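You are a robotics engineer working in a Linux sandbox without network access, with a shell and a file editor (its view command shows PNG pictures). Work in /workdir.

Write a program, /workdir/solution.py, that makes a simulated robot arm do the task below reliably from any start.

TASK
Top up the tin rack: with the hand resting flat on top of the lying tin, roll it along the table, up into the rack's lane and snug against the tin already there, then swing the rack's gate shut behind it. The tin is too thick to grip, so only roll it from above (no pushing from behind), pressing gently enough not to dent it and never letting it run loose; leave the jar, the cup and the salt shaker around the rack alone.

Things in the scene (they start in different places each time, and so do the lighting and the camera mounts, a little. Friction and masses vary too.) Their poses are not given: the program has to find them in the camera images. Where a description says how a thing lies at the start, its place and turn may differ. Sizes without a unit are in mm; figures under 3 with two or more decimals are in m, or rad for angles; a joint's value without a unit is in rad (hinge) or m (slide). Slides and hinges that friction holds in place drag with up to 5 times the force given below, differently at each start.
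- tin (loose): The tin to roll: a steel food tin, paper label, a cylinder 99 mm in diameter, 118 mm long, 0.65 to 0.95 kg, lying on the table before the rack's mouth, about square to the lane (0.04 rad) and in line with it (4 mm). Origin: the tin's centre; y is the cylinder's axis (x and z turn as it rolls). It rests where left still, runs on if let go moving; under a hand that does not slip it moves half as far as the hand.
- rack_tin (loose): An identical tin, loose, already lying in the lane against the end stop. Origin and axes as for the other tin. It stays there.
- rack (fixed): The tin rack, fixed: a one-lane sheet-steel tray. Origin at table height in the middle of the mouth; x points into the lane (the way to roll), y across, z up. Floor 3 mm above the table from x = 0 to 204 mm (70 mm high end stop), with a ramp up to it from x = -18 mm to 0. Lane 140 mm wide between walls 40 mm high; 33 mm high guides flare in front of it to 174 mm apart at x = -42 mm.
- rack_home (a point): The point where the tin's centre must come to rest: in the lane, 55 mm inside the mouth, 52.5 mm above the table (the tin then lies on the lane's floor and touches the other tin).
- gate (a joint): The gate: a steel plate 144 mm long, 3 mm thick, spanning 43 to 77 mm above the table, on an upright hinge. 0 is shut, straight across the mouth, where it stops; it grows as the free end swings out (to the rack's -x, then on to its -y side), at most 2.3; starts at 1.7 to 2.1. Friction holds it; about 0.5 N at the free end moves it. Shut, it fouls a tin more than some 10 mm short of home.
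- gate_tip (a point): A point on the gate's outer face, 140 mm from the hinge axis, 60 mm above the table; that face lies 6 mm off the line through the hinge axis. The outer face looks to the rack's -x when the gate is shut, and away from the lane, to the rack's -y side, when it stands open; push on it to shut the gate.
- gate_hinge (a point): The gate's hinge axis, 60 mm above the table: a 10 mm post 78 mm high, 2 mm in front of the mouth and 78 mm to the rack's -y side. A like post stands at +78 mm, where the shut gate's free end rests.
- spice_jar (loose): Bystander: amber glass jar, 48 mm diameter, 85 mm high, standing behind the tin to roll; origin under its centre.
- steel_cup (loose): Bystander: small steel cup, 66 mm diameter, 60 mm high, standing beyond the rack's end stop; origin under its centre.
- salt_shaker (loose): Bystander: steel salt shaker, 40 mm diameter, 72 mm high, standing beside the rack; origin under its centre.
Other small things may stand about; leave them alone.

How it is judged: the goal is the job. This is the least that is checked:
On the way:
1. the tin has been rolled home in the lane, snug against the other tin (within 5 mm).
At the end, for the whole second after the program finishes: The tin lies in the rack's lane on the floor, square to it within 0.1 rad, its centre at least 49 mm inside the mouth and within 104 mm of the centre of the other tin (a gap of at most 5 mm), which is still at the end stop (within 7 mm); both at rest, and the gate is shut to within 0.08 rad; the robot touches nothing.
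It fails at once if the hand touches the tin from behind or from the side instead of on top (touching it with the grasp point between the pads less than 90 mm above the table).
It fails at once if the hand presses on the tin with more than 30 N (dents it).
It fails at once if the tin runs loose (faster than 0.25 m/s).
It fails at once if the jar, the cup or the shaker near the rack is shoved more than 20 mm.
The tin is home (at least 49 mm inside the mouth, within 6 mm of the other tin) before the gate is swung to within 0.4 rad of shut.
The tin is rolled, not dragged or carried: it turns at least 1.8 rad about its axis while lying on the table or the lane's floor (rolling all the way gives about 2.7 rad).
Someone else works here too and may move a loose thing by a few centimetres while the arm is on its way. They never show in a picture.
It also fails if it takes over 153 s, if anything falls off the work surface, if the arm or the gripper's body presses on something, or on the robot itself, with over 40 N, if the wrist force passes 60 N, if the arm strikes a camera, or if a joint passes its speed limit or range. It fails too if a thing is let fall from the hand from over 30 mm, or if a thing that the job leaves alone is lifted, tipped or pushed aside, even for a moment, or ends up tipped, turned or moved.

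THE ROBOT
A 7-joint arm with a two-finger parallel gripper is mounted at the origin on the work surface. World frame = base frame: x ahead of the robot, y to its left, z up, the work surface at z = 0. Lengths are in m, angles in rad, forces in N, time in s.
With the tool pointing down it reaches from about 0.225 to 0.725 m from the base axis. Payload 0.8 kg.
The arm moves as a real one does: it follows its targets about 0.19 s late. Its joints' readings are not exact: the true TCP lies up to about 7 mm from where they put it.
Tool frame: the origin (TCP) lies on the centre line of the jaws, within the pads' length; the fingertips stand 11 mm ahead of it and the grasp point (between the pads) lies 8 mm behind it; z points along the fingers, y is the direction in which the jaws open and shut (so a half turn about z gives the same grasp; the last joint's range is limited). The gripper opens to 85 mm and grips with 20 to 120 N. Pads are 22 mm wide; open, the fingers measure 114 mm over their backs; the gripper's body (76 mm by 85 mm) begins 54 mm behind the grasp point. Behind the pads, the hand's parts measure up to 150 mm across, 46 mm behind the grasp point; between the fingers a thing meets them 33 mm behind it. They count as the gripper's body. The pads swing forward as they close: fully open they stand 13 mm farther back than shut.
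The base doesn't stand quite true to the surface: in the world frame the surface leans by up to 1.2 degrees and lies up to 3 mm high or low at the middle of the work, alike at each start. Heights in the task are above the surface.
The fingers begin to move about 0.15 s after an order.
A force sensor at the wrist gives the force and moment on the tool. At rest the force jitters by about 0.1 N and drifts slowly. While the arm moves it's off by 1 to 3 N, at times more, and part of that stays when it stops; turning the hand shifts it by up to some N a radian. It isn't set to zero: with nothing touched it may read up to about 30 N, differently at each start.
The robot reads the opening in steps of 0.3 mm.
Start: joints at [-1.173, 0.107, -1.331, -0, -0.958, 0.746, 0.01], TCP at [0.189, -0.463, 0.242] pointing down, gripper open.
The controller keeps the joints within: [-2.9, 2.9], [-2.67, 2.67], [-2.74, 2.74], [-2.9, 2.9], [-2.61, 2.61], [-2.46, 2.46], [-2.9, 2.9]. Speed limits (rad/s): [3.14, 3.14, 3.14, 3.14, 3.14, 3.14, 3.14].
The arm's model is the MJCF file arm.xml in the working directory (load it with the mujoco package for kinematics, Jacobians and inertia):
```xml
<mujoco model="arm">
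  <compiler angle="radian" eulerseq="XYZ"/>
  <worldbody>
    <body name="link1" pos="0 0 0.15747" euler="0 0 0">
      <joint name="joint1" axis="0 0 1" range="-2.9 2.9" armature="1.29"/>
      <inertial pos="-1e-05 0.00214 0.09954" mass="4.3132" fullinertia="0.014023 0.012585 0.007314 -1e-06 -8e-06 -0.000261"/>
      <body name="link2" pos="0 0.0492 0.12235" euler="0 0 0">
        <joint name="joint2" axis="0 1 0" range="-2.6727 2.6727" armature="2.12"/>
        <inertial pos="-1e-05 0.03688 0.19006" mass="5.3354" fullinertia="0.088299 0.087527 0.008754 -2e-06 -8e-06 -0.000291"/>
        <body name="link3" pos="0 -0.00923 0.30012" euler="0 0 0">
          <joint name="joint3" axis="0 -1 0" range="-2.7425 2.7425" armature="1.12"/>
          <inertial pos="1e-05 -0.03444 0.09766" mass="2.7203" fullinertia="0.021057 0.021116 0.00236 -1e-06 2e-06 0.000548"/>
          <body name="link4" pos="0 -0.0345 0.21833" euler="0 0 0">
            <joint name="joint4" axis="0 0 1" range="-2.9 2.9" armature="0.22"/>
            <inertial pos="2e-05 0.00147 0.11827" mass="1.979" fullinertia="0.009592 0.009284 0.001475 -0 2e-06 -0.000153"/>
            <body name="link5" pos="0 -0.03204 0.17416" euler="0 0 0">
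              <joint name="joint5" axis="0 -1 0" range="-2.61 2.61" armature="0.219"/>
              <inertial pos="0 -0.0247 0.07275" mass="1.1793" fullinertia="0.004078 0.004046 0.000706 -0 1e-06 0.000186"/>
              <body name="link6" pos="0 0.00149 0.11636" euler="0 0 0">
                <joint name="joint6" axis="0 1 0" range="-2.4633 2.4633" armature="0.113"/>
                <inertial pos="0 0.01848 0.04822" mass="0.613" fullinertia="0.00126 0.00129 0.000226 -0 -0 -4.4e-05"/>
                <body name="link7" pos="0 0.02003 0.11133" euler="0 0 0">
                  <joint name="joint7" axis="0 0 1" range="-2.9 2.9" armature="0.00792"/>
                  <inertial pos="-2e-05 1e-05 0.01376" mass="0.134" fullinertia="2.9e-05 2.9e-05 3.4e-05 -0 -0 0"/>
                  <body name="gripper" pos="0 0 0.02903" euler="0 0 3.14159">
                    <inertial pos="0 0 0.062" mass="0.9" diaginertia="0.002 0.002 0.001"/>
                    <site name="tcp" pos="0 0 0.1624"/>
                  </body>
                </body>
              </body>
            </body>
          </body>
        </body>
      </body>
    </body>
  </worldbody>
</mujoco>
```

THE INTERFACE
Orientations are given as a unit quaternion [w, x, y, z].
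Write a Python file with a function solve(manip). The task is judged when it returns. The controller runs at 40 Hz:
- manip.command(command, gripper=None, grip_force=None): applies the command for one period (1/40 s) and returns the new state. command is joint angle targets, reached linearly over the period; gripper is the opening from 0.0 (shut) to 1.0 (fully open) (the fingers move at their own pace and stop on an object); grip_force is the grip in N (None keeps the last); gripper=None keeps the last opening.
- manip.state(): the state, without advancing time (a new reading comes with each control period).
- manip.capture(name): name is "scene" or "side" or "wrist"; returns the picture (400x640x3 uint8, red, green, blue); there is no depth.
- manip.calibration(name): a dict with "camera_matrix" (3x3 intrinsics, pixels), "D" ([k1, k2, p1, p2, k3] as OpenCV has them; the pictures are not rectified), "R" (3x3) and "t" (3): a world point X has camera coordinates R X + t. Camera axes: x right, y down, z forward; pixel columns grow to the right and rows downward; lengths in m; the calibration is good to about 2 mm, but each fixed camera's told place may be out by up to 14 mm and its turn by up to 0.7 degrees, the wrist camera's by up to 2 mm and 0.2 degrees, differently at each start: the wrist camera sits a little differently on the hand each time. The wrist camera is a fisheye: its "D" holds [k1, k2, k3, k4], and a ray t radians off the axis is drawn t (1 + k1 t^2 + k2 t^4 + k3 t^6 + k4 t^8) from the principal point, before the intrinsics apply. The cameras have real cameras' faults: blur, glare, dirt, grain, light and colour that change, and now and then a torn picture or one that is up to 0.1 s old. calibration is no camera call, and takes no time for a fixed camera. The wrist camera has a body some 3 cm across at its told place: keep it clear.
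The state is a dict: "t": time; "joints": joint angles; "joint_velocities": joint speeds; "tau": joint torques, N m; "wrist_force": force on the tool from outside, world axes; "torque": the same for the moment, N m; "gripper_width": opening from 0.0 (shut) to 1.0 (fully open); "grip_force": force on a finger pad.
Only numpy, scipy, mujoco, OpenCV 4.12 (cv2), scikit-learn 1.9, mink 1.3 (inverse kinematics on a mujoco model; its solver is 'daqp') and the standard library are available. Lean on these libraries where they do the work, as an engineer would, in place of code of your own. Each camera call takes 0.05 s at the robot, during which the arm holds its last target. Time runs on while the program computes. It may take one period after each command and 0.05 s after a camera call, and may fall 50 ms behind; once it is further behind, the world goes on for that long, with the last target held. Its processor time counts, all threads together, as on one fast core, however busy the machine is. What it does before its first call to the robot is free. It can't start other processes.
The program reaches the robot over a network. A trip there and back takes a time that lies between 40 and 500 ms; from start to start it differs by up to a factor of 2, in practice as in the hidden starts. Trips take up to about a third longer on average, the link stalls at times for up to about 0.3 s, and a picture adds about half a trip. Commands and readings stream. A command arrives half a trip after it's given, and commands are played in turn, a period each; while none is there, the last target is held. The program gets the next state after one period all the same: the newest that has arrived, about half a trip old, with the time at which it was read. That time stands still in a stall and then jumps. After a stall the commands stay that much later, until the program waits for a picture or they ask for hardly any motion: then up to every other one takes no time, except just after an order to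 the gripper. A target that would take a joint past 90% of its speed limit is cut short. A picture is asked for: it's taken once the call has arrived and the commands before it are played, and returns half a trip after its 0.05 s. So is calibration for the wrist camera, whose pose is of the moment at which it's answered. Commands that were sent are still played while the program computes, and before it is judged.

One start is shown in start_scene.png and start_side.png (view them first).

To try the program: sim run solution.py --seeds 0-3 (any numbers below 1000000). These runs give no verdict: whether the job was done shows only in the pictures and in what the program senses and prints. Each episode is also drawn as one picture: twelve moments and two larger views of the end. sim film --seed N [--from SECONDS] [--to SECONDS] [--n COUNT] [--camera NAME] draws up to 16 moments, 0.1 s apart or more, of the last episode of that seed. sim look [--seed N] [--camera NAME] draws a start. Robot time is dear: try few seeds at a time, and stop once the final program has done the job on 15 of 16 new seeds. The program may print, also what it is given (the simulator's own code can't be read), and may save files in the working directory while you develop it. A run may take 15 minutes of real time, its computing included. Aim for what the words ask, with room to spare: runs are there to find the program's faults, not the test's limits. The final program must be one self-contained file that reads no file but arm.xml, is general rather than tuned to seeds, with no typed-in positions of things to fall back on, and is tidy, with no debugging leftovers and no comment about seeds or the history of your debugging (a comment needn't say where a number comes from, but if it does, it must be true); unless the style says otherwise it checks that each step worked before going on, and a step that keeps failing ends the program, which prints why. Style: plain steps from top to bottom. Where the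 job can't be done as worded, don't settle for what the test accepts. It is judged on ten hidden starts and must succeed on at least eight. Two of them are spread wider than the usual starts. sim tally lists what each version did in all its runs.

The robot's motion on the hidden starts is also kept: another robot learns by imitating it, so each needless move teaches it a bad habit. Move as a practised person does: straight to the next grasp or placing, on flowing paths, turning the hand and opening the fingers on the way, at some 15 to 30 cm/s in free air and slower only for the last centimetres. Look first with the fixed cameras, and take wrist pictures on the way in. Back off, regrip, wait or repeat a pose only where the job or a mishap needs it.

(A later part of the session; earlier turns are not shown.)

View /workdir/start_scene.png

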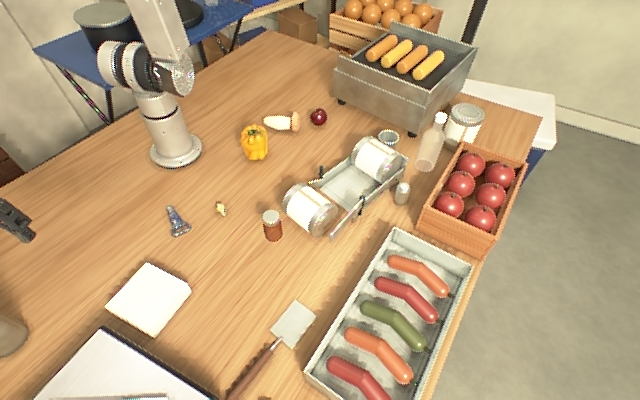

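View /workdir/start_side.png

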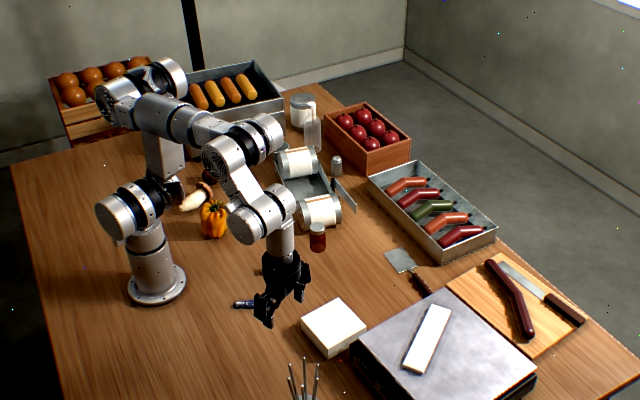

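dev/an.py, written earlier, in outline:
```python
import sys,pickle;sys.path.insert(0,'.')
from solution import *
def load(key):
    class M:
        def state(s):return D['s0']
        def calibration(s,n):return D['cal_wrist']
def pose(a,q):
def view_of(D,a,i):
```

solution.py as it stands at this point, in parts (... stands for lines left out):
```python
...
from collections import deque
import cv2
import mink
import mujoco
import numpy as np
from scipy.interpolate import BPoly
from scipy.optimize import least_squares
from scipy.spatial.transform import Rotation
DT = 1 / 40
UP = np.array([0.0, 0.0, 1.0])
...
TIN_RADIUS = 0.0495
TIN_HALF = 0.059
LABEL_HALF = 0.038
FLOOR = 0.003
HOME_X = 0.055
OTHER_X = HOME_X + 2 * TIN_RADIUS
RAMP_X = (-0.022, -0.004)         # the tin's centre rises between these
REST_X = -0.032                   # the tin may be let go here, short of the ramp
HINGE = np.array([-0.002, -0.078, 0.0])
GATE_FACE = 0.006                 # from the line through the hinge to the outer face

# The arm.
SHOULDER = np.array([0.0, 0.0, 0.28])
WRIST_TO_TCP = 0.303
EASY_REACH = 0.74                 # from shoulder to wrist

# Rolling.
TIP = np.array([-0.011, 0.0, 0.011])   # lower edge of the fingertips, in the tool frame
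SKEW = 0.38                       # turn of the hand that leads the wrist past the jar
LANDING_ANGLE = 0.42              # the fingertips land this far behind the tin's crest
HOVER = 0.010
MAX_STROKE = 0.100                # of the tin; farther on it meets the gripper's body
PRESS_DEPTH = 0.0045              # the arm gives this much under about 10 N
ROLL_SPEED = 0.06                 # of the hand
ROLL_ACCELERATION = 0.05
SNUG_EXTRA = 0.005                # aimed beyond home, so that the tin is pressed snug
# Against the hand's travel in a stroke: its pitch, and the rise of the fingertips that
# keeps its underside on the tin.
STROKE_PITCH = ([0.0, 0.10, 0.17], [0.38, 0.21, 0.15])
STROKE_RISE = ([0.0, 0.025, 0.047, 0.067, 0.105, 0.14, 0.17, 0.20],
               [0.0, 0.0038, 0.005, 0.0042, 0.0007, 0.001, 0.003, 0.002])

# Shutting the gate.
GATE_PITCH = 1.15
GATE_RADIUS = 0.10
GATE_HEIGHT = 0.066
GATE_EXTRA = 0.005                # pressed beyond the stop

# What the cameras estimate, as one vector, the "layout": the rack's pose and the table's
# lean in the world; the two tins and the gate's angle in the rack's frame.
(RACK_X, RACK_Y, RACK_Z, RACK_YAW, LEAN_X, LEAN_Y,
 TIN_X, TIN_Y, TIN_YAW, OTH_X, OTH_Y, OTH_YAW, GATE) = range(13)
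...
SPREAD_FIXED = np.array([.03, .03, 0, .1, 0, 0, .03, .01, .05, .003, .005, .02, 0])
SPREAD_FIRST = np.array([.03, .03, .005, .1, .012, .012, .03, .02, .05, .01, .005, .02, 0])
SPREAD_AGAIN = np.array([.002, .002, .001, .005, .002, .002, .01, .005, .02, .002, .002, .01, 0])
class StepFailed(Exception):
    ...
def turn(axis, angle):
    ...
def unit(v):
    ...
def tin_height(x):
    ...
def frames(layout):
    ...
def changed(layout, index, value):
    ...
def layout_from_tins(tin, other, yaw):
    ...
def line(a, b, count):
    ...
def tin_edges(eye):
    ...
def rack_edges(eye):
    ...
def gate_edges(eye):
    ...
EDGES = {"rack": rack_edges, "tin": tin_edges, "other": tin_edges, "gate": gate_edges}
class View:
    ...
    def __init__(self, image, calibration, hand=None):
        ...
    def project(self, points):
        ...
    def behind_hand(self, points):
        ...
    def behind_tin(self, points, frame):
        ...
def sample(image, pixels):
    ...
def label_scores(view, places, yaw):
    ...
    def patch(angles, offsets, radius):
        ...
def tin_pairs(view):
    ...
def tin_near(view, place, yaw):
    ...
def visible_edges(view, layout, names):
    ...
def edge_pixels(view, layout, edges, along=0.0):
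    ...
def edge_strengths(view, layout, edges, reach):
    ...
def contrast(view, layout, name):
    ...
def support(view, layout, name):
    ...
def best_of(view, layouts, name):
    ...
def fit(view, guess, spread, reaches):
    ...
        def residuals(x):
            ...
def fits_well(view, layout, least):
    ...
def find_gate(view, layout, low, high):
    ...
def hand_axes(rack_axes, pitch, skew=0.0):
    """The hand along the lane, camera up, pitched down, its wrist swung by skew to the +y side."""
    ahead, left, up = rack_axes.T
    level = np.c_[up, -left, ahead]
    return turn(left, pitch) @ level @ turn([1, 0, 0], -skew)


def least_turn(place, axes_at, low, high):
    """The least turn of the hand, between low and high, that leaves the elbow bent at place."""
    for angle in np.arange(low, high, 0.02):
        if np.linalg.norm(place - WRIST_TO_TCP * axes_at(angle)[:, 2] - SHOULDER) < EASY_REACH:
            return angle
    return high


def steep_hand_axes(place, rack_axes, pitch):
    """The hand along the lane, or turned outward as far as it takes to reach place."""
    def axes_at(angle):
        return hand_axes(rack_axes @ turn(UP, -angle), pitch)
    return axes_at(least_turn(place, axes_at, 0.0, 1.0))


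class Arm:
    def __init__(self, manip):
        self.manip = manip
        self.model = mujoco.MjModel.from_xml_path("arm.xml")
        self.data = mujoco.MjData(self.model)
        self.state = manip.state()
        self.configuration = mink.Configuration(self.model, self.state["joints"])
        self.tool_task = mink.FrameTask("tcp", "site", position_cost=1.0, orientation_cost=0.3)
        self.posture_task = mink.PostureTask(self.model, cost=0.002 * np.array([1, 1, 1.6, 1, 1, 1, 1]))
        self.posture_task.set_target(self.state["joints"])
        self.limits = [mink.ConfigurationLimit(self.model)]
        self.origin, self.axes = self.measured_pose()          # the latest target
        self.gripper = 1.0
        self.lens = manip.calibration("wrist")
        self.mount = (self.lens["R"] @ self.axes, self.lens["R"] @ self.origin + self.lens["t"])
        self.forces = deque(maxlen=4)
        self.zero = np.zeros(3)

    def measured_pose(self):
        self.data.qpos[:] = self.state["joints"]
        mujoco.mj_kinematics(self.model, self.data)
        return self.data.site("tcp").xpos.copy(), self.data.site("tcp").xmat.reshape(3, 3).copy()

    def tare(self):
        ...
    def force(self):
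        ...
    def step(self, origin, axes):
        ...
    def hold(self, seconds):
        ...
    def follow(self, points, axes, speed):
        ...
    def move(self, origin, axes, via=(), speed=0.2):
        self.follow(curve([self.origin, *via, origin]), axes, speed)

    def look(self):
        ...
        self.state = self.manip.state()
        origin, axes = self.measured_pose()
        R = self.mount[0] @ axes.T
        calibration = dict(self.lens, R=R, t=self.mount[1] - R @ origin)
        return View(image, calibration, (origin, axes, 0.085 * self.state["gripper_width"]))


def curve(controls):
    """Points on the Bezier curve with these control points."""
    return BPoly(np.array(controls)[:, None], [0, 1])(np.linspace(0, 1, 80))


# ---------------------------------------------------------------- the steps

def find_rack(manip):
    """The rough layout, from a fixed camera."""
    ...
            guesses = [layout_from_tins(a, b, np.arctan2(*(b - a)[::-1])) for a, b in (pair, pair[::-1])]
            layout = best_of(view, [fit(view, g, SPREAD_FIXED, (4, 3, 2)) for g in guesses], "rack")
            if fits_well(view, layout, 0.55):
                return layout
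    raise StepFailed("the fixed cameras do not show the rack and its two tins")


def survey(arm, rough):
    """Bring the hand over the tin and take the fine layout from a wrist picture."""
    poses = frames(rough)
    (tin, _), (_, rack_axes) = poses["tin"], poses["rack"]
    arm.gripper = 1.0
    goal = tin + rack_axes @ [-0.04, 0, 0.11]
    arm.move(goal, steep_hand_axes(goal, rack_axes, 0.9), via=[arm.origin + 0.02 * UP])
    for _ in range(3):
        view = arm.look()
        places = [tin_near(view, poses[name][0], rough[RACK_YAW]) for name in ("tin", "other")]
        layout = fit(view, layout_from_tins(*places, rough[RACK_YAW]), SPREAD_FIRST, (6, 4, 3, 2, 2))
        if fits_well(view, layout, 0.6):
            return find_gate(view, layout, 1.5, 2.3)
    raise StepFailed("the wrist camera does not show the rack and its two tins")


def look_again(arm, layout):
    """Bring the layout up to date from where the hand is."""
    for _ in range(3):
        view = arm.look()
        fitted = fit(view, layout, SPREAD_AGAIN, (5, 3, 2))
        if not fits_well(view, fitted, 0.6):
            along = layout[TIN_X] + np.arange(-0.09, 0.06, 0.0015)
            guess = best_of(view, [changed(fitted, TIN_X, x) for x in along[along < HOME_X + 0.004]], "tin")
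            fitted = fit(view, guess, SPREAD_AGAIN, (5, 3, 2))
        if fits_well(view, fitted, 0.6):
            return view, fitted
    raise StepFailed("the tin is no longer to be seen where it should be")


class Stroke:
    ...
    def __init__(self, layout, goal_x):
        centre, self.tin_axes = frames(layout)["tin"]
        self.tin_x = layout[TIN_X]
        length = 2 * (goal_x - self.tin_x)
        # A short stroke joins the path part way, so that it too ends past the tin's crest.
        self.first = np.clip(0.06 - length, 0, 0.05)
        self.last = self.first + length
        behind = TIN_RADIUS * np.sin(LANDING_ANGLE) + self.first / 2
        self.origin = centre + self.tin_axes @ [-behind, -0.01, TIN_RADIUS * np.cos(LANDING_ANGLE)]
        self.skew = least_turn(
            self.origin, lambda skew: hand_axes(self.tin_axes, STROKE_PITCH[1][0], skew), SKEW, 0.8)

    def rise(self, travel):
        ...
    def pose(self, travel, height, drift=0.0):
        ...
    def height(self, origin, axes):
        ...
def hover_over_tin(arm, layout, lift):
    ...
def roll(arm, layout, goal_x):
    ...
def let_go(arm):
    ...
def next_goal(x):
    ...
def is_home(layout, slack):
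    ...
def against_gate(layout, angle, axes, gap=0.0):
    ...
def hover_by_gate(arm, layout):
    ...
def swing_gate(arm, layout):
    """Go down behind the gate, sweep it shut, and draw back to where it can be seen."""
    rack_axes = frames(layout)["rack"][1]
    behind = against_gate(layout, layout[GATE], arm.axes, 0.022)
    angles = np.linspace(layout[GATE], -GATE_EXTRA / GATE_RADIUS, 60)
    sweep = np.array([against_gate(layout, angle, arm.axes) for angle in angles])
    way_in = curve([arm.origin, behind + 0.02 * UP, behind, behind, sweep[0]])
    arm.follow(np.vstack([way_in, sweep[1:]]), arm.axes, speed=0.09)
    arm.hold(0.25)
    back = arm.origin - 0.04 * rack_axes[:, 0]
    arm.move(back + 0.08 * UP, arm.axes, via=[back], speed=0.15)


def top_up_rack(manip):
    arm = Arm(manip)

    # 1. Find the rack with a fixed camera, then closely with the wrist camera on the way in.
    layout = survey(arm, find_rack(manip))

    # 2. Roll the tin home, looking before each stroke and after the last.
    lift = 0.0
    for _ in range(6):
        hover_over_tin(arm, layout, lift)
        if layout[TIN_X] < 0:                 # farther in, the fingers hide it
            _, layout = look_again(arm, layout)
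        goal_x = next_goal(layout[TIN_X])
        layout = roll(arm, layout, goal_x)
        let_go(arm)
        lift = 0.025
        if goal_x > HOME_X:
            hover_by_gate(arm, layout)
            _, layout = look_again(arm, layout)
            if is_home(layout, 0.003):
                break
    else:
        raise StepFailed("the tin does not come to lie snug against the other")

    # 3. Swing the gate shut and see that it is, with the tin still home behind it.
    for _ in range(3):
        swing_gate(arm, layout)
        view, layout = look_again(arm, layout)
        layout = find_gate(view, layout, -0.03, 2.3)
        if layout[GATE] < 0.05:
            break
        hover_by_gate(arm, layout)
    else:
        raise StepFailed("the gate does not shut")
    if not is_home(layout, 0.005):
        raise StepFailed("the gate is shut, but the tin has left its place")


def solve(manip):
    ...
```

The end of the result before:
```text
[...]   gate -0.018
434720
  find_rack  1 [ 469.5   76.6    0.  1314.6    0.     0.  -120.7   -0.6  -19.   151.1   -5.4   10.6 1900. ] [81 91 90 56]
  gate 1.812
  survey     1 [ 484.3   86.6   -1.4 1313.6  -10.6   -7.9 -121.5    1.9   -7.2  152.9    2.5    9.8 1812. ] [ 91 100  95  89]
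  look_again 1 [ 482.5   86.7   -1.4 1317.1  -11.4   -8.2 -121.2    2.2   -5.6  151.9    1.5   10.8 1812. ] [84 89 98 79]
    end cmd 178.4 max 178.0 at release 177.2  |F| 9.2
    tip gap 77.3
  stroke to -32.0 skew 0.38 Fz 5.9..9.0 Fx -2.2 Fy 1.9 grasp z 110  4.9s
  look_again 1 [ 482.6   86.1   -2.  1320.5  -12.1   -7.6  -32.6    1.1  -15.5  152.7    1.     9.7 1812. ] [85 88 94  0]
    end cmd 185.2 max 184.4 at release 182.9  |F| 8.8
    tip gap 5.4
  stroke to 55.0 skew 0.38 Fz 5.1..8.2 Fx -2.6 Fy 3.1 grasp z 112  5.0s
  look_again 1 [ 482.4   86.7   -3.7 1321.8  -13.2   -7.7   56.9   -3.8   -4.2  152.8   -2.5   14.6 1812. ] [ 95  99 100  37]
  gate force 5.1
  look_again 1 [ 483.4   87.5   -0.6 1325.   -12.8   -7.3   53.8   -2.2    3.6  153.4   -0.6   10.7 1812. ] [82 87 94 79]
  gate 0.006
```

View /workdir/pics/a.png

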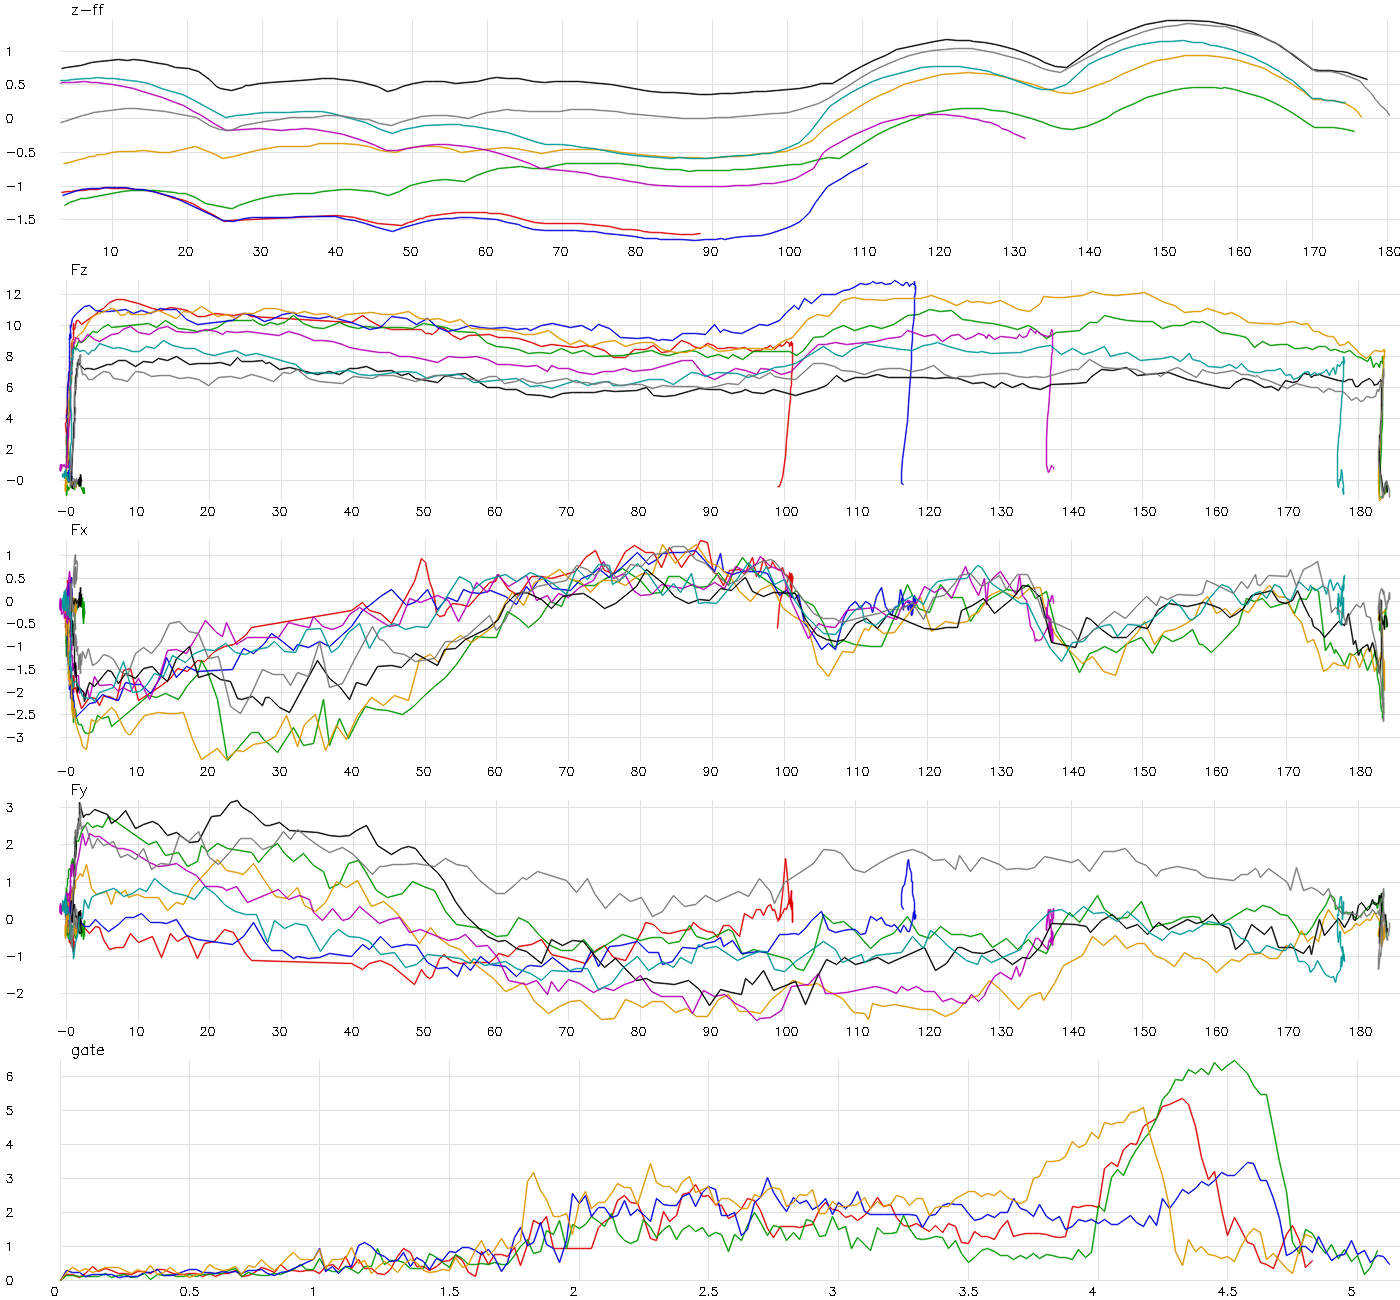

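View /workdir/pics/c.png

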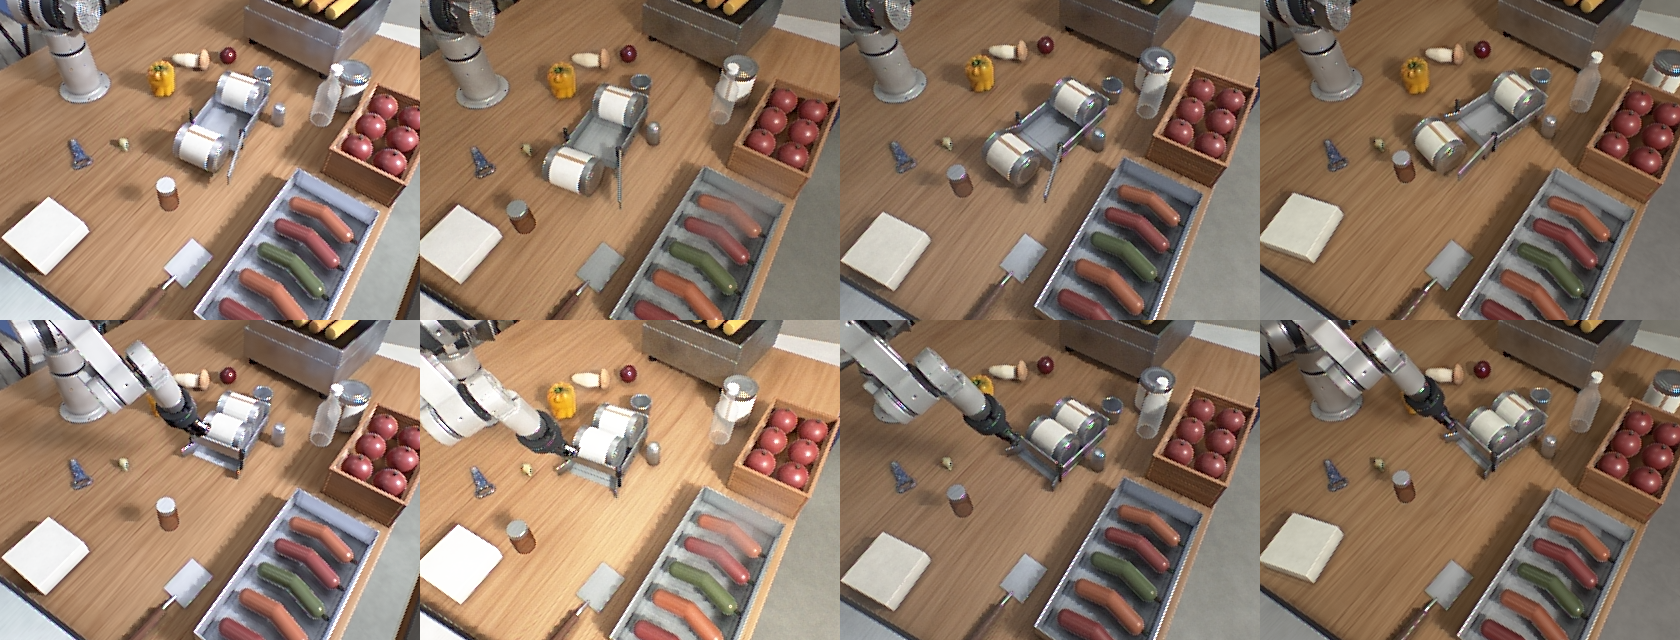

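```bash
cd /workdir; cat > dev/a10.py <<'E'
import sys;sys.path.insert(0,'dev')
from an import *
d=pickle.load(open('data/start_474192.pkl','rb'))
a=cv2.resize(d['scene'][250:400,0:260,::-1],None,fx=4,fy=4,interpolation=cv2.INTER_CUBIC)
b=cv2.resize(d['side'][250:400,280:540,::-1],None,fx=4,fy=4,interpolation=cv2.INTER_CUBIC)
cv2.imwrite('pics/a.png',np.vstack([a,b]))
E
python dev/a10.py
```

View /workdir/pics/a.png

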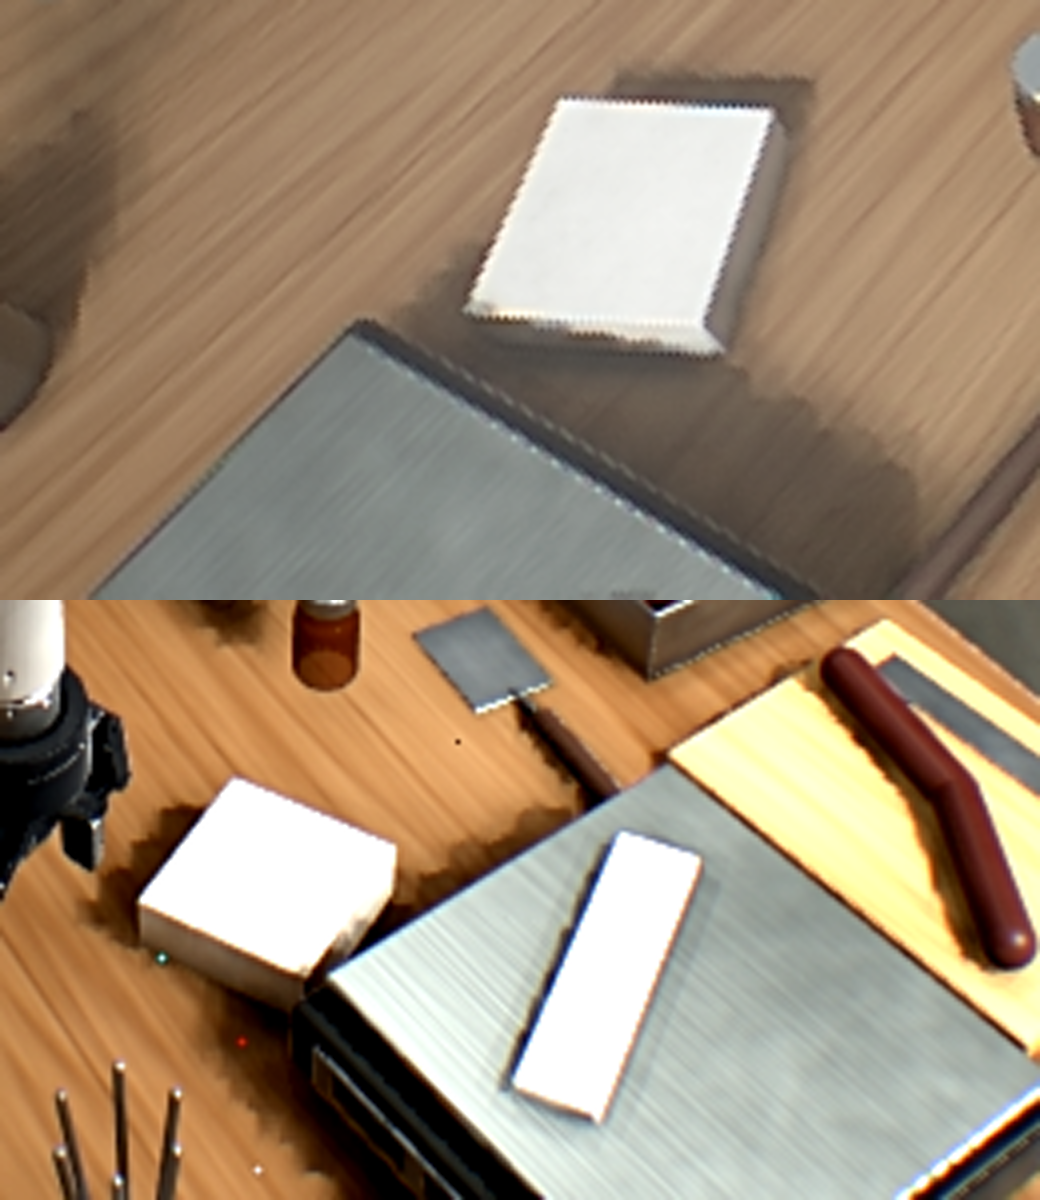

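```bash
cd /workdir; cat > dev/a10.py <<'E'
import sys;sys.path.insert(0,'dev')
from an import *
d=pickle.load(open('data/start_474192.pkl','rb'))
def ray(c,px):
    r=c['R'].T@np.r_[cv2.undistortPoints(np.array([[px]],float),c['camera_matrix'],c['D']).ravel(),1];return -c['R'].T@c['t'],unit(r)
def tri(a,b):
    A=0;B=0
    for o,r in (ray(d['cal_scene'],a),ray(d['cal_side'],b)):
        M=np.eye(3)-np.outer(r,r);A=A+M;B=B+M@o
    return np.linalg.solve(A,B)*1e3
S=lambda x,y:(x/4-.4,250+y/4-.4);T=lambda x,y:(280+x/4-.4,250+(y-600)/4-.4)
for a,b in [((560,100),(140,903)),((773,108),(237,779)),((703,323),(396,846)),((467,310),(302,975)),((352,333),(329,975))]:print(tri(S(*a),T(*b)))
print('pepper',tri((371/1.5,191/1.5),((1278-960)/1.5,316/1.5)),'jar',tri((396/1.5,398/1.5),((1502-960)/1.5,370/1.5)))
print('tray corners',tri((589/1.5,339/1.5),((1508-960)/1.5,270/1.5)),tri((452/1.5,558/1.5),((1627-960)/1.5,380/1.5)))
o,r=ray(d['cal_side'],T(668,762));print('griddle far corner',(o+r*(0.095-o[2])/r[2])*1e3)
o,r=ray(d['cal_side'],T(303,975));o2,r2=ray(d['cal_side'],T(140,947));print((o2+r2*(0-o2[2])/r2[2])*1e3)
E
python dev/a10.py
```

```text
[ 309.  -352.    38.8]
[ 414.4 -294.1   37.9]
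[ 471.5 -397.2   37.7]
[ 365.5 -453.1   39.8]
[ 360.2 -487.7   83.5]
pepper [238.4 125.  104.8] jar [ 546.7 -198.3   67.2]
tray corners [739.9  68.7  48.5] [ 736.4 -330.6   52.8]
griddle far corner [ 626.5 -470.6   95. ]
[ 306.5 -357.2    0. ]
```

```bash
cd /workdir; cat > dev/clear.py <<'E'
import sys,pickle,itertools,time;sys.path.insert(0,'.')
import solution as S
from solution import *
np.set_printoptions(precision=2,suppress=True,linewidth=200)
d=pickle.load(open('data/start_463670.pkl','rb'))
class M:
    def __init__(s):s.q=d['s0']['joints'].copy();s.Q=[s.q];s.f=0
    def state(s):return dict(d['s0'],joints=s.q,wrist_force=np.array([0,0,s.f]))
    def calibration(s,n):return d['cal_wrist']
    def command(s,q,gripper=None):s.q=np.array(q);s.Q.append(s.q);return s.state()
S.PRESS_DEPTH=0
def cyl(P,c,r,h):
    return np.hypot(np.maximum(np.linalg.norm(P[:,:2]-c,axis=1)-r,0),np.maximum(P[:,2]-h,0)).min()
t=np.linspace(0,2*np.pi,24,endpoint=False)
def one(x,y,yaw,tx):
    m=M();a=Arm(m);a.tare=lambda:0;L=np.zeros(13);L[[0,1,3,6,9,12]]=x,y,yaw,tx,.154,2.1
    try:
        tin,ra=frames(L)['tin'];g=tin + ra @ [-0.04, 0, 0.11]
        a.move(g, steep_hand_axes(g,ra, 0.9), via=[a.origin + 0.02 * UP]);lift=0
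        while L[6]<.05:
            hover_over_tin(a,L,lift);m.f=10;L=roll(a,L,next_goal(L[6]));let_go(a);lift=.025
        hover_by_gate(a,L);swing_gate(a,L)
    except StepFailed as e:print(x,y,yaw,e)
    Q=np.array(m.Q);P=[];rad=[]
    for q in Q[::6]:
        a.data.qpos[:]=q;mujoco.mj_kinematics(a.model,a.data);R=a.data.xmat[6].reshape(3,3)
        ring=np.outer(np.cos(t),R[:,0])+np.outer(np.sin(t),R[:,2])
        for o in (-.072,-.05,-.025,0,.025,.045):P.append(a.data.xpos[6]+o*R[:,1]+.037*ring)
        R=a.data.xmat[8].reshape(3,3);ring=np.outer(np.cos(t),R[:,0])+np.outer(np.sin(t),R[:,1])
        for o in np.arange(-.12,.05,.02):P.append(a.data.xpos[8]+o*R[:,2]+.038*ring)
        rad.append(np.hypot(*a.data.xpos[5][:2]))
    P=np.vstack(P)
    gr=np.sqrt(np.maximum(.35-P[:,0],0)**2+np.maximum(P[:,1]+.47,0)**2+np.maximum(P[:,2]-.1,0)**2).min()
    jar=min(cyl(P,(L[:3]+ra@[-.24,jy,0])[:2],.024,.085) for jy in (.02,.045,.065))
    return np.r_[np.array([cyl(P,[.39,-.375],.085,.048),gr,cyl(P,[.255,.11],.042,.1),jar,min(rad)])*1e3,abs(Q[:,2]).max(),abs(Q[:,6]).max(),abs(np.diff(Q,axis=0)).max()*40]
print('box griddle pepper jar rad q3 q7 v')
for c in itertools.product((.44,.57),(-.1,0,.17),(1.2,1.55,1.9)):print(c,one(*c,-.128))
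E
python dev/clear.py
```

```text
box griddle pepper jar rad q3 q7 v
(0.44, -0.1, 1.2) [ 60.71 110.1  162.56  17.44 304.53   2.17   2.65   1.84]
(0.44, -0.1, 1.55) [ 30.18  41.51 174.36  17.73 362.79   1.87   2.58   1.72]
(0.44, -0.1, 1.9) [ 14.61   0.   195.6   17.42 374.66   1.59   2.57   1.63]
(0.44, 0, 1.2) [ 93.06 183.1   94.04  17.48 237.89   2.38   2.72   1.77]
(0.44, 0, 1.55) [ 51.64  80.52 100.25  17.75 330.38   2.09   2.63   1.67]
(0.44, 0, 1.9) [ 16.7   27.49 114.35  17.41 349.39   1.8    2.59   1.58]
(0.44, 0.17, 1.2) [208.03 287.13   0.    17.81 168.08   2.63   2.88   2.04]
(0.44, 0.17, 1.55) [116.28 216.28   0.    17.84 259.64   2.31   2.71   1.49]
(0.44, 0.17, 1.9) [ 74.83 166.47  60.89  17.43 301.2    2.01   2.6    1.44]
(0.57, -0.1, 1.2) [ 19.36  64.24 222.2   17.46 364.76   1.85   2.52   1.69]
(0.57, -0.1, 1.55) [  9.37   0.   262.06  17.75 382.37   1.55   2.42   1.61]
(0.57, -0.1, 1.9) [  2.84   0.   275.66  19.33 387.     1.53   2.41   1.59]
(0.57, 0, 1.2) [ 67.12 129.24 133.72  17.5  334.71   2.02   2.61   1.62]
(0.57, 0, 1.55) [ 17.64  38.11 207.31  17.77 357.97   1.72   2.47   1.56]
(0.57, 0, 1.9) [ 43.1   21.25 220.35  17.51 367.99   1.58   2.4    1.51]
(0.57, 0.17, 1.2) [163.2  272.78  36.43  17.65 280.45   2.25   2.75   2.08]
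(0.57, 0.17, 1.55) [ 80.95 196.9   91.93  17.67 312.39   1.89   2.55   1.41]
(0.57, 0.17, 1.9) [121.91 160.7  163.35  17.55 332.85   1.69   2.42   1.32]
```

```bash
cd /workdir; cat > dev/flip.py <<'E'
import numpy as np,mujoco,sys;sys.path.insert(0,'.')
from solution import *
np.set_printoptions(precision=2,suppress=True,linewidth=200)
m=mujoco.MjModel.from_xml_path('arm.xml');d=mujoco.MjData(m)
q0=np.array([-1.173, 0.107, -1.342, -0, -0.961, 0.746, 0.01])
lim=np.array([2.9,2.67,2.74,2.9,2.61,2.46,2.9])
def fk(q):
    d.qpos[:]=q;mujoco.mj_kinematics(m,d);return d.site_xpos[0].copy(),d.site_xmat[0].reshape(3,3).copy()
ref=np.array([-.6,.3,-1.7,-2.4,.7,-1.,.8])
def ik(p,R):
    def f(q):
        pp,r=fk(q);return np.r_[(pp-p)*500,Rotation.from_matrix(r@R.T).as_rotvec()*150,(q-ref)*[1,1,1.6,1,1,1,1]]
    return least_squares(f,ref,bounds=(-lim,lim)).x
for pitch in (.9,.7):
  p=np.array([.5,-.12,.16]);R=hand_axes(turn(UP,1.55),pitch);q1=ik(p,R);print('goal',q1)
  s=np.linspace(0,1,21)[:,None]
  def path(b):return q0+(q1-q0)*s+3*s*(1-s)**2*b[:7]+3*s*s*(1-s)*b[7:]
  def cost(b):
    Q=path(b);F=[fk(q) for q in Q];P=np.array([f[0] for f in F]);Rs=Rotation.from_matrix([f[1] for f in F])
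    return np.r_[np.diff(P,axis=0).ravel()*10,(Rs[1:]*Rs[:-1].inv()).as_rotvec().ravel()*.7,np.diff(Q,axis=0).ravel()*.7,np.maximum(.2-P[:-4,2],0)*10,np.maximum(abs(Q)-lim+.25,0).ravel()*10]
  for name,b in (('lerp',np.zeros(14)),('opt',least_squares(cost,np.zeros(14)).x)):
    Q=path(b);F=[fk(q) for q in Q];P=np.array([f[0] for f in F]);Rs=Rotation.from_matrix([f[1] for f in F])
    print(name,b,'len',np.linalg.norm(np.diff(P,axis=0),axis=1).sum(),'straight',np.linalg.norm(P[-1]-P[0]),'rot',(Rs[1:]*Rs[:-1].inv()).magnitude().sum(),'joint',abs(np.diff(Q,axis=0)).sum())
    for q,f in list(zip(Q,F))[::2]:print('   ',q,f[0],'z',f[1][:,2],'x',f[1][:,0])
E
python dev/flip.py
```

```text
goal [-0.64  0.39 -1.41 -2.6   0.56 -1.18  0.94]
lerp [0. 0. 0. 0. 0. 0. 0. 0. 0. 0. 0. 0. 0. 0.] len 1.5722865150241867 straight 0.46714512823122156 rot 4.349948043588096 joint 7.867328379338609
    [-1.17  0.11 -1.34  0.   -0.96  0.75  0.01] [ 0.19 -0.46  0.24] z [-0.01  0.01 -1.  ] x [ 0.38 -0.93 -0.01]
    [-1.12  0.14 -1.35 -0.26 -0.81  0.55  0.1 ] [ 0.17 -0.59  0.26] z [-0.1  -0.37 -0.92] x [ 0.37 -0.88  0.31]
    [-1.07  0.16 -1.36 -0.52 -0.66  0.36  0.2 ] [ 0.2  -0.7   0.33] z [-0.1  -0.7  -0.71] x [ 0.47 -0.66  0.59]
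    [-1.01  0.19 -1.36 -0.78 -0.51  0.17  0.29] [ 0.27 -0.76  0.42] z [ 0.05 -0.9  -0.43] x [ 0.59 -0.32  0.74]
    [-0.96  0.22 -1.37 -1.04 -0.35 -0.02  0.38] [ 0.39 -0.77  0.5 ] z [ 0.31 -0.93 -0.18] x [0.65 0.07 0.76]
    [-0.9   0.25 -1.38 -1.3  -0.2  -0.22  0.47] [ 0.53 -0.7   0.53] z [ 0.63 -0.78 -0.05] x [0.59 0.44 0.68]
    [-0.85  0.28 -1.38 -1.56 -0.05 -0.41  0.57] [ 0.66 -0.59  0.51] z [ 0.88 -0.47 -0.08] x [0.43 0.7  0.57]
    [-0.8   0.31 -1.39 -1.82  0.1  -0.6   0.66] [ 0.72 -0.44  0.43] z [ 0.96 -0.09 -0.26] x [0.21 0.84 0.51]
    [-0.74  0.34 -1.4  -2.08  0.25 -0.8   0.75] [ 0.71 -0.29  0.33] z [ 0.82  0.27 -0.5 ] x [0.03 0.86 0.52]
    [-0.69  0.37 -1.4  -2.34  0.41 -0.99  0.85] [ 0.63 -0.18  0.22] z [ 0.48  0.52 -0.71] x [-0.04  0.82  0.58]
    [-0.64  0.39 -1.41 -2.6   0.56 -1.18  0.94] [ 0.5  -0.12  0.16] z [ 0.01  0.62 -0.78] x [0.02 0.78 0.62]
opt [ 1.24 -1.29 -1.47 -0.09 -0.53 -0.8   0.33 -0.71 -0.57 -1.51  0.34 -1.17 -1.56 -0.05] len 0.5350500980970938 straight 0.46714512823122156 rot 3.7120316729566447 joint 12.452438835588524
    [-1.17  0.11 -1.34  0.   -0.96  0.75  0.01] [ 0.19 -0.46  0.24] z [-0.01  0.01 -1.  ] x [ 0.38 -0.93 -0.01]
    [-0.84 -0.19 -1.75 -0.27 -0.97  0.32  0.18] [ 0.25 -0.44  0.21] z [ 0.01 -0.39 -0.92] x [ 0.55 -0.76  0.33]
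    [-0.66 -0.39 -2.07 -0.52 -0.97 -0.1   0.32] [ 0.3  -0.44  0.21] z [ 0.21 -0.65 -0.73] x [ 0.65 -0.46  0.6 ]
    [-0.6  -0.48 -2.3  -0.75 -0.96 -0.48  0.43] [ 0.34 -0.43  0.21] z [ 0.47 -0.7  -0.54] x [ 0.65 -0.14  0.75]
    [-0.63 -0.5  -2.44 -0.98 -0.92 -0.82  0.51] [ 0.38 -0.4   0.21] z [ 0.69 -0.6  -0.41] x [0.59 0.13 0.8 ]
    [-0.71 -0.45 -2.49 -1.21 -0.84 -1.1   0.58] [ 0.42 -0.36  0.21] z [ 0.84 -0.4  -0.36] x [0.49 0.31 0.81]
    [-0.8  -0.34 -2.46 -1.44 -0.71 -1.31  0.64] [ 0.44 -0.31  0.2 ] z [ 0.92 -0.14 -0.36] x [0.39 0.43 0.82]
    [-0.88 -0.19 -2.33 -1.69 -0.52 -1.44  0.7 ] [ 0.47 -0.27  0.2 ] z [ 0.9   0.16 -0.41] x [0.28 0.49 0.82]
    [-0.9  -0.01 -2.12 -1.96 -0.25 -1.47  0.77] [ 0.49 -0.22  0.19] z [ 0.75  0.46 -0.48] x [0.2  0.54 0.82]
    [-0.83  0.19 -1.81 -2.26  0.11 -1.39  0.84] [ 0.5  -0.17  0.18] z [ 0.43  0.66 -0.61] x [0.12 0.63 0.77]
    [-0.64  0.39 -1.41 -2.6   0.56 -1.18  0.94] [ 0.5  -0.12  0.16] z [ 0.01  0.62 -0.78] x [0.02 0.78 0.62]
goal [-0.7   0.52 -1.35 -2.48  0.56 -1.28  0.88]
lerp [0. 0. 0. 0. 0. 0. 0. 0. 0. 0. 0. 0. 0. 0.] len 1.55782257099282 straight 0.4671462994010648 rot 4.35435226356467 joint 7.789442062898732
    [-1.17  0.11 -1.34  0.   -0.96  0.75  0.01] [ 0.19 -0.46  0.24] z [-0.01  0.01 -1.  ] x [ 0.38 -0.93 -0.01]
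    [-1.13  0.15 -1.34 -0.25 -0.81  0.54  0.1 ] [ 0.17 -0.59  0.26] z [-0.09 -0.37 -0.93] x [ 0.37 -0.88  0.31]
    [-1.08  0.19 -1.34 -0.5  -0.66  0.34  0.18] [ 0.2  -0.71  0.32] z [-0.08 -0.69 -0.72] x [ 0.46 -0.66  0.59]
    [-1.03  0.23 -1.35 -0.74 -0.5   0.14  0.27] [ 0.27 -0.77  0.4 ] z [ 0.06 -0.89 -0.44] x [ 0.58 -0.33  0.75]
    [-0.99  0.27 -1.35 -0.99 -0.35 -0.06  0.36] [ 0.39 -0.78  0.47] z [ 0.33 -0.92 -0.2 ] x [0.63 0.06 0.77]
    [-0.94  0.31 -1.35 -1.24 -0.2  -0.27  0.44] [ 0.53 -0.72  0.5 ] z [ 0.64 -0.76 -0.07] x [0.57 0.42 0.7 ]
    [-0.89  0.35 -1.35 -1.49 -0.05 -0.47  0.53] [ 0.65 -0.61  0.48] z [ 0.89 -0.45 -0.08] x [0.4  0.68 0.61]
    [-0.84  0.39 -1.35 -1.73  0.11 -0.67  0.62] [ 0.72 -0.46  0.41] z [ 0.97 -0.05 -0.24] x [0.18 0.8  0.57]
    [-0.8   0.44 -1.35 -1.98  0.26 -0.88  0.71] [ 0.71 -0.31  0.31] z [ 0.83  0.34 -0.44] x [-0.01  0.8   0.6 ]
    [-0.75  0.48 -1.35 -2.23  0.41 -1.08  0.79] [ 0.63 -0.19  0.21] z [ 0.48  0.63 -0.61] x [-0.07  0.72  0.69]
    [-0.7   0.52 -1.35 -2.48  0.56 -1.28  0.88] [ 0.5  -0.12  0.16] z [ 0.02  0.76 -0.64] x [0.01 0.64 0.76]
opt [ 1.2  -1.41 -1.52 -0.04 -0.66 -0.95  0.35 -0.67 -0.56 -1.54  0.3  -1.08 -1.51  0.01] len 0.5310417116866626 straight 0.4671462994010648 rot 3.721650283744326 joint 12.56047887228322
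    [-1.17  0.11 -1.34  0.   -0.96  0.75  0.01] [ 0.19 -0.46  0.24] z [-0.01  0.01 -1.  ] x [ 0.38 -0.93 -0.01]
    [-0.85 -0.21 -1.75 -0.25 -1.    0.27  0.18] [ 0.25 -0.44  0.22] z [ 0.03 -0.4  -0.92] x [ 0.53 -0.77  0.35]
    [-0.68 -0.41 -2.07 -0.48 -1.01 -0.17  0.32] [ 0.3  -0.44  0.21] z [ 0.25 -0.65 -0.72] x [ 0.61 -0.48  0.63]
    [-0.63 -0.5  -2.3  -0.71 -1.   -0.57  0.43] [ 0.34 -0.43  0.21] z [ 0.49 -0.69 -0.52] x [ 0.6  -0.16  0.78]
    [-0.66 -0.5  -2.44 -0.92 -0.95 -0.91  0.51] [ 0.38 -0.4   0.21] z [ 0.71 -0.59 -0.39] x [0.53 0.09 0.84]
    [-0.74 -0.43 -2.49 -1.14 -0.85 -1.19  0.58] [ 0.41 -0.36  0.21] z [ 0.87 -0.38 -0.33] x [0.44 0.26 0.86]
    [-0.83 -0.29 -2.45 -1.37 -0.7  -1.4   0.64] [ 0.44 -0.31  0.2 ] z [ 0.94 -0.1  -0.32] x [0.33 0.36 0.87]
    [-0.91 -0.12 -2.32 -1.61 -0.49 -1.52  0.69] [ 0.47 -0.26  0.2 ] z [ 0.92  0.21 -0.33] x [0.23 0.4  0.89]
    [-0.94  0.09 -2.09 -1.87 -0.22 -1.55  0.74] [ 0.49 -0.22  0.19] z [ 0.77  0.52 -0.37] x [0.15 0.42 0.9 ]
    [-0.88  0.3  -1.77 -2.16  0.13 -1.47  0.8 ] [ 0.5  -0.17  0.18] z [ 0.45  0.76 -0.47] x [0.09 0.49 0.87]
    [-0.7   0.52 -1.35 -2.48  0.56 -1.28  0.88] [ 0.5  -0.12  0.16] z [ 0.02  0.76 -0.64] x [0.01 0.64 0.76]
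```

```bash
cd /workdir; python - <<'E'
s=open('solution.py').read()
def rep(a,b):
    global s
    assert a in s,a
    s=s.replace(a,b)
rep("SKEW = 0.38                       # turn of the hand that leads the wrist past the jar\n","")
rep("EASY_REACH = 0.74                 # from shoulder to wrist\n","""EASY_REACH = 0.74                 # from shoulder to wrist
# With the wrist bent this way round, its motor stands above a flat hand. Bent as it is at
# the start, the motor would hang down among the things on the table.
POSTURE = np.array([-0.6, 0.3, -1.7, -2.3, 0.7, -1.1, 0.8])
""")
rep("SNUG_EXTRA = 0.005","SNUG_EXTRA = 0.004")
rep("GATE_PITCH = 1.15","GATE_PITCH = 0.95")
rep("GATE_HEIGHT = 0.066","GATE_HEIGHT = 0.063")
rep('self.posture_task.set_target(self.state["joints"])','self.posture_task.set_target(POSTURE)')
rep('''def least_turn(place, axes_at, low, high):
    """The least turn of the hand, between low and high, that leaves the elbow bent at place."""
    for angle in np.arange(low, high, 0.02):
        if np.linalg.norm(place - WRIST_TO_TCP * axes_at(angle)[:, 2] - SHOULDER) < EASY_REACH:
            return angle
    return high
''','''def least_turn(place, axes_at):
    """The least outward turn of the hand that leaves the elbow bent with the hand at place."""
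    for angle in np.arange(0, 0.8, 0.02):
        if np.linalg.norm(place - WRIST_TO_TCP * axes_at(angle)[:, 2] - SHOULDER) < EASY_REACH:
            break
    return angle
''')
rep("least_turn(place, axes_at, 0.0, 1.0)","least_turn(place, axes_at)")
rep('''least_turn(
            self.origin, lambda skew: hand_axes(self.tin_axes, STROKE_PITCH[1][0], skew), SKEW, 0.8)''','''least_turn(self.origin, lambda skew: hand_axes(self.tin_axes, STROKE_PITCH[1][0], skew))''')
rep("[-behind, -0.01, TIN","[-behind, 0, TIN")
rep('''"""The hand along the lane, camera up, pitched down, its wrist swung by skew to the +y side."""''','''"""The hand along the lane, camera up, pitched down, and turned by skew in its own plane."""''')
a=s.index("    def measured_pose");b=s.index("    def tare")
s=s[:a]+'''    def pose_at(self, joints):
        self.data.qpos[:] = joints
        mujoco.mj_kinematics(self.model, self.data)
        return self.data.site_xpos[0].copy(), self.data.site_xmat[0].reshape(3, 3).copy()

    def measured_pose(self):
        return self.pose_at(self.state["joints"])

'''+s[b:]
a=s.index("    def step(");b=s.index("    def move(")
s=s[:a]+'''    def joints_for(self, origin, axes, rounds=2):
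        self.tool_task.set_target(
            mink.SE3.from_rotation_and_translation(mink.SO3.from_matrix(axes), origin))
        for _ in range(rounds):
            change = mink.solve_ik(self.configuration, [self.tool_task, self.posture_task], 1.0,
                                   "daqp", damping=1e-4, limits=self.limits)
            self.configuration.integrate_inplace(change, 1.0)
        if np.linalg.norm(self.tool_task.compute_error(self.configuration)) > 0.01:
            raise StepFailed("the place is out of the arm's reach")
        return self.configuration.q

    def send(self, joints):
        self.state = self.manip.command(joints, gripper=self.gripper)
        self.forces.append(self.state["wrist_force"])

    def step(self, origin, axes):
        self.send(self.joints_for(origin, axes))
        self.origin, self.axes = origin, axes

    def hold(self, seconds):
        for _ in range(round(seconds / DT)):
            self.step(self.origin, self.axes)

    def swing_in(self, origin, axes):
        """Go to this pose and into POSTURE, on the joint path that keeps the hand's way short."""
        first = self.configuration.q
        self.configuration.update(POSTURE)
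        last = self.joints_for(origin, axes, rounds=60)
        safe_range = self.model.jnt_range[:, 1] - 0.25

        def path(controls, shares):
            return bezier([first, *controls.reshape(2, 7), last], shares)

        def effort(controls):
            joints = path(controls, np.linspace(0, 1, 13))
            places, turns = map(np.array, zip(*map(self.pose_at, joints)))
            return np.r_[10 * np.diff(places, axis=0).ravel(), 0.5 * np.diff(turns, axis=0).ravel(),
                         0.7 * np.diff(joints, axis=0).ravel(),
                         20 * np.maximum(np.linspace(places[0, 2], origin[2], 13) + 0.01 - places[:, 2], 0),
                         10 * np.maximum(abs(joints) - safe_range, 0).ravel()]

        controls = least_squares(effort, np.linspace(first, last, 4)[1:3].ravel(), max_nfev=15).x
        for joints in path(controls, eased(3.6)):
            self.send(joints)
        self.origin, self.axes = origin, axes

    def follow(self, points, axes, speed):
        """Run along the polyline and turn the hand to axes on the way."""
        lengths = np.r_[0, np.cumsum(np.linalg.norm(np.diff(points, axis=0), axis=1))]
        first = self.axes
        rotation = Rotation.from_matrix(axes @ first.T).as_rotvec()
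        for share in eased(max(0.5 + lengths[-1] / speed, np.linalg.norm(rotation) / 0.55)):
            origin = np.array([np.interp(share * lengths[-1], lengths, c) for c in points.T])
            self.step(origin, turn(rotation, share) @ first)

'''+s[b:]
rep("self.follow(curve([self.origin, *via, origin]), axes, speed)","self.follow(bezier([self.origin, *via, origin]), axes, speed)")
rep("way_in = curve(","way_in = bezier(")
rep('''def curve(controls):
    """Points on the Bezier curve with these control points."""
    return BPoly(np.array(controls)[:, None], [0, 1])(np.linspace(0, 1, 80))
''','''def bezier(controls, shares=np.linspace(0, 1, 80)):
    return BPoly(np.array(controls)[:, None], [0, 1])(shares)


def eased(seconds):
    """The share of a move that is done after each period, with least jerk."""
    x = np.linspace(0, 1, round(seconds / DT) + 1)[1:]
    return x ** 3 * (10 - 15 * x + 6 * x * x)
''')
a=s.index("def survey(");b=s.index("    for _ in range(3):\n        view = arm.look()\n        places")
s=s[:a]+'''def survey_pose(layout):
    """The hand's pose from which the camera sees the rack, and the tin between the fingers."""
    tin, rack_axes = frames(layout)["tin"][0], frames(layout)["rack"][1]
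    place = tin + rack_axes @ [-0.045, 0, 0.105]
    return place, steep_hand_axes(place, rack_axes, 0.8)


def survey(arm, rough):
    """The fine layout, from a wrist picture taken in the survey pose."""
    poses = frames(rough)
'''+s[b:]
rep('''    layout = survey(arm, find_rack(manip))
''','''    layout = find_rack(manip)
    arm.swing_in(*survey_pose(layout))
    layout = survey(arm, layout)
''')
open('solution.py','w').write(s)
s=open('dev/clear.py').read()
rep("a.move(g, steep_hand_axes(g,ra, 0.9), via=[a.origin + 0.02 * UP])","t0=time.process_time();a.swing_in(*survey_pose(L));t0=time.process_time()-t0;n=len(m.Q);W=np.array([a.pose_at(q)[0] for q in m.Q])")
rep("abs(Q[:,2]).max(),abs(Q[:,6]).max()","abs(Q[:,2]).max(),abs(Q[:,3]).max(),abs(Q[:,5]).max(),np.linalg.norm(np.diff(W,axis=0),axis=1).sum()/np.linalg.norm(W[0]-W[-1]),W[:,2].min(),np.linalg.norm(np.diff(W,axis=0),axis=1).max()*40,t0,Stroke(changed(L,6,tx),0).skew")
rep("rad q3 q7 v","rad q3 q4 q6 lenratio zmin vtcp cpu skew v")
open('dev/clear.py','w').write(s)
E
python dev/clear.py
```

```text
box griddle pepper jar rad q3 q4 q6 lenratio zmin vtcp cpu skew v
(0.44, -0.1, 1.2) [ 50.89  52.94 207.05  18.33 227.32   2.5    2.6    1.5    1.34   0.15   0.21   0.07   0.     1.78]
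(0.44, -0.1, 1.55) [ 50.36  27.86 216.03  18.37 223.48   2.5    2.69   1.69   1.22   0.15   0.21   0.05   0.     1.7 ]
(0.44, -0.1, 1.9) [ 55.43  28.25 227.92  17.69 221.57   2.5    2.8    1.89   1.12   0.15   0.24   0.06   0.2    1.71]
(0.44, 0, 1.2) [ 68.08 113.58 138.9   18.31 230.72   2.5    2.56   1.63   1.3    0.15   0.26   0.04   0.     1.96]
(0.44, 0, 1.55) [ 62.26  78.82 144.38  18.35 226.77   2.5    2.64   1.62   1.21   0.15   0.26   0.03   0.     1.86]
(0.44, 0, 1.9) [102.36  89.24 153.96  18.38 223.54   2.5    2.74   1.8    1.13   0.15   0.28   0.03   0.     1.81]
(0.44, 0.17, 1.2) [148.17 215.36  74.07  18.24 235.3    2.51   2.5    1.83   1.24   0.15   0.36   0.05   0.     2.2 ]
(0.44, 0.17, 1.55) [120.39 192.38 103.64  18.31 231.61   2.5    2.55   1.78   1.18   0.15   0.35   0.04   0.     2.1 ]
(0.44, 0.17, 1.9) [164.97 213.48 117.46  18.35 224.05   2.51   2.62   1.45   1.21   0.15   0.37   0.04   0.     1.52]
(0.57, -0.1, 1.2) [ 61.7   37.18 301.09  18.36 223.13   2.5    2.55   1.4    1.12   0.15   0.24   0.04   0.     1.48]
(0.57, -0.1, 1.55) [ 73.38  29.22 306.76  17.24 223.61   2.48   2.54   1.68   1.06   0.15   0.27   0.04   0.16   1.6 ]
(0.57, -0.1, 1.9) [ 51.75  22.21 284.96  19.65 236.14   2.43   2.55   1.72   1.04   0.15   0.29   0.04   0.64   1.55]
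(0.57, 0, 1.2) [ 69.67  91.11 249.49  18.33 224.82   2.5    2.52   1.2    1.19   0.15   0.28   0.05   0.     1.31]
(0.57, 0, 1.55) [112.11  80.07 257.56  18.38 221.24   2.5    2.56   1.61   1.08   0.15   0.3    0.04   0.     1.55]
(0.57, 0, 1.9) [105.27  75.79 257.05  16.94 219.02   2.5    2.56   1.75   1.05   0.15   0.33   0.04   0.38   1.61]
(0.57, 0.17, 1.2) [134.43 220.2  187.93  18.3  225.76   2.51   2.49   1.26   1.17   0.15   0.35   0.04   0.     1.69]
(0.57, 0.17, 1.55) [167.61 192.37 220.84  18.35 222.67   2.5    2.53   1.42   1.09   0.15   0.37   0.04   0.     1.67]
(0.57, 0.17, 1.9) [171.52 209.15 228.76  17.36 219.16   2.5    2.53   1.66   1.06   0.15   0.4    0.04   0.06   1.65]
```

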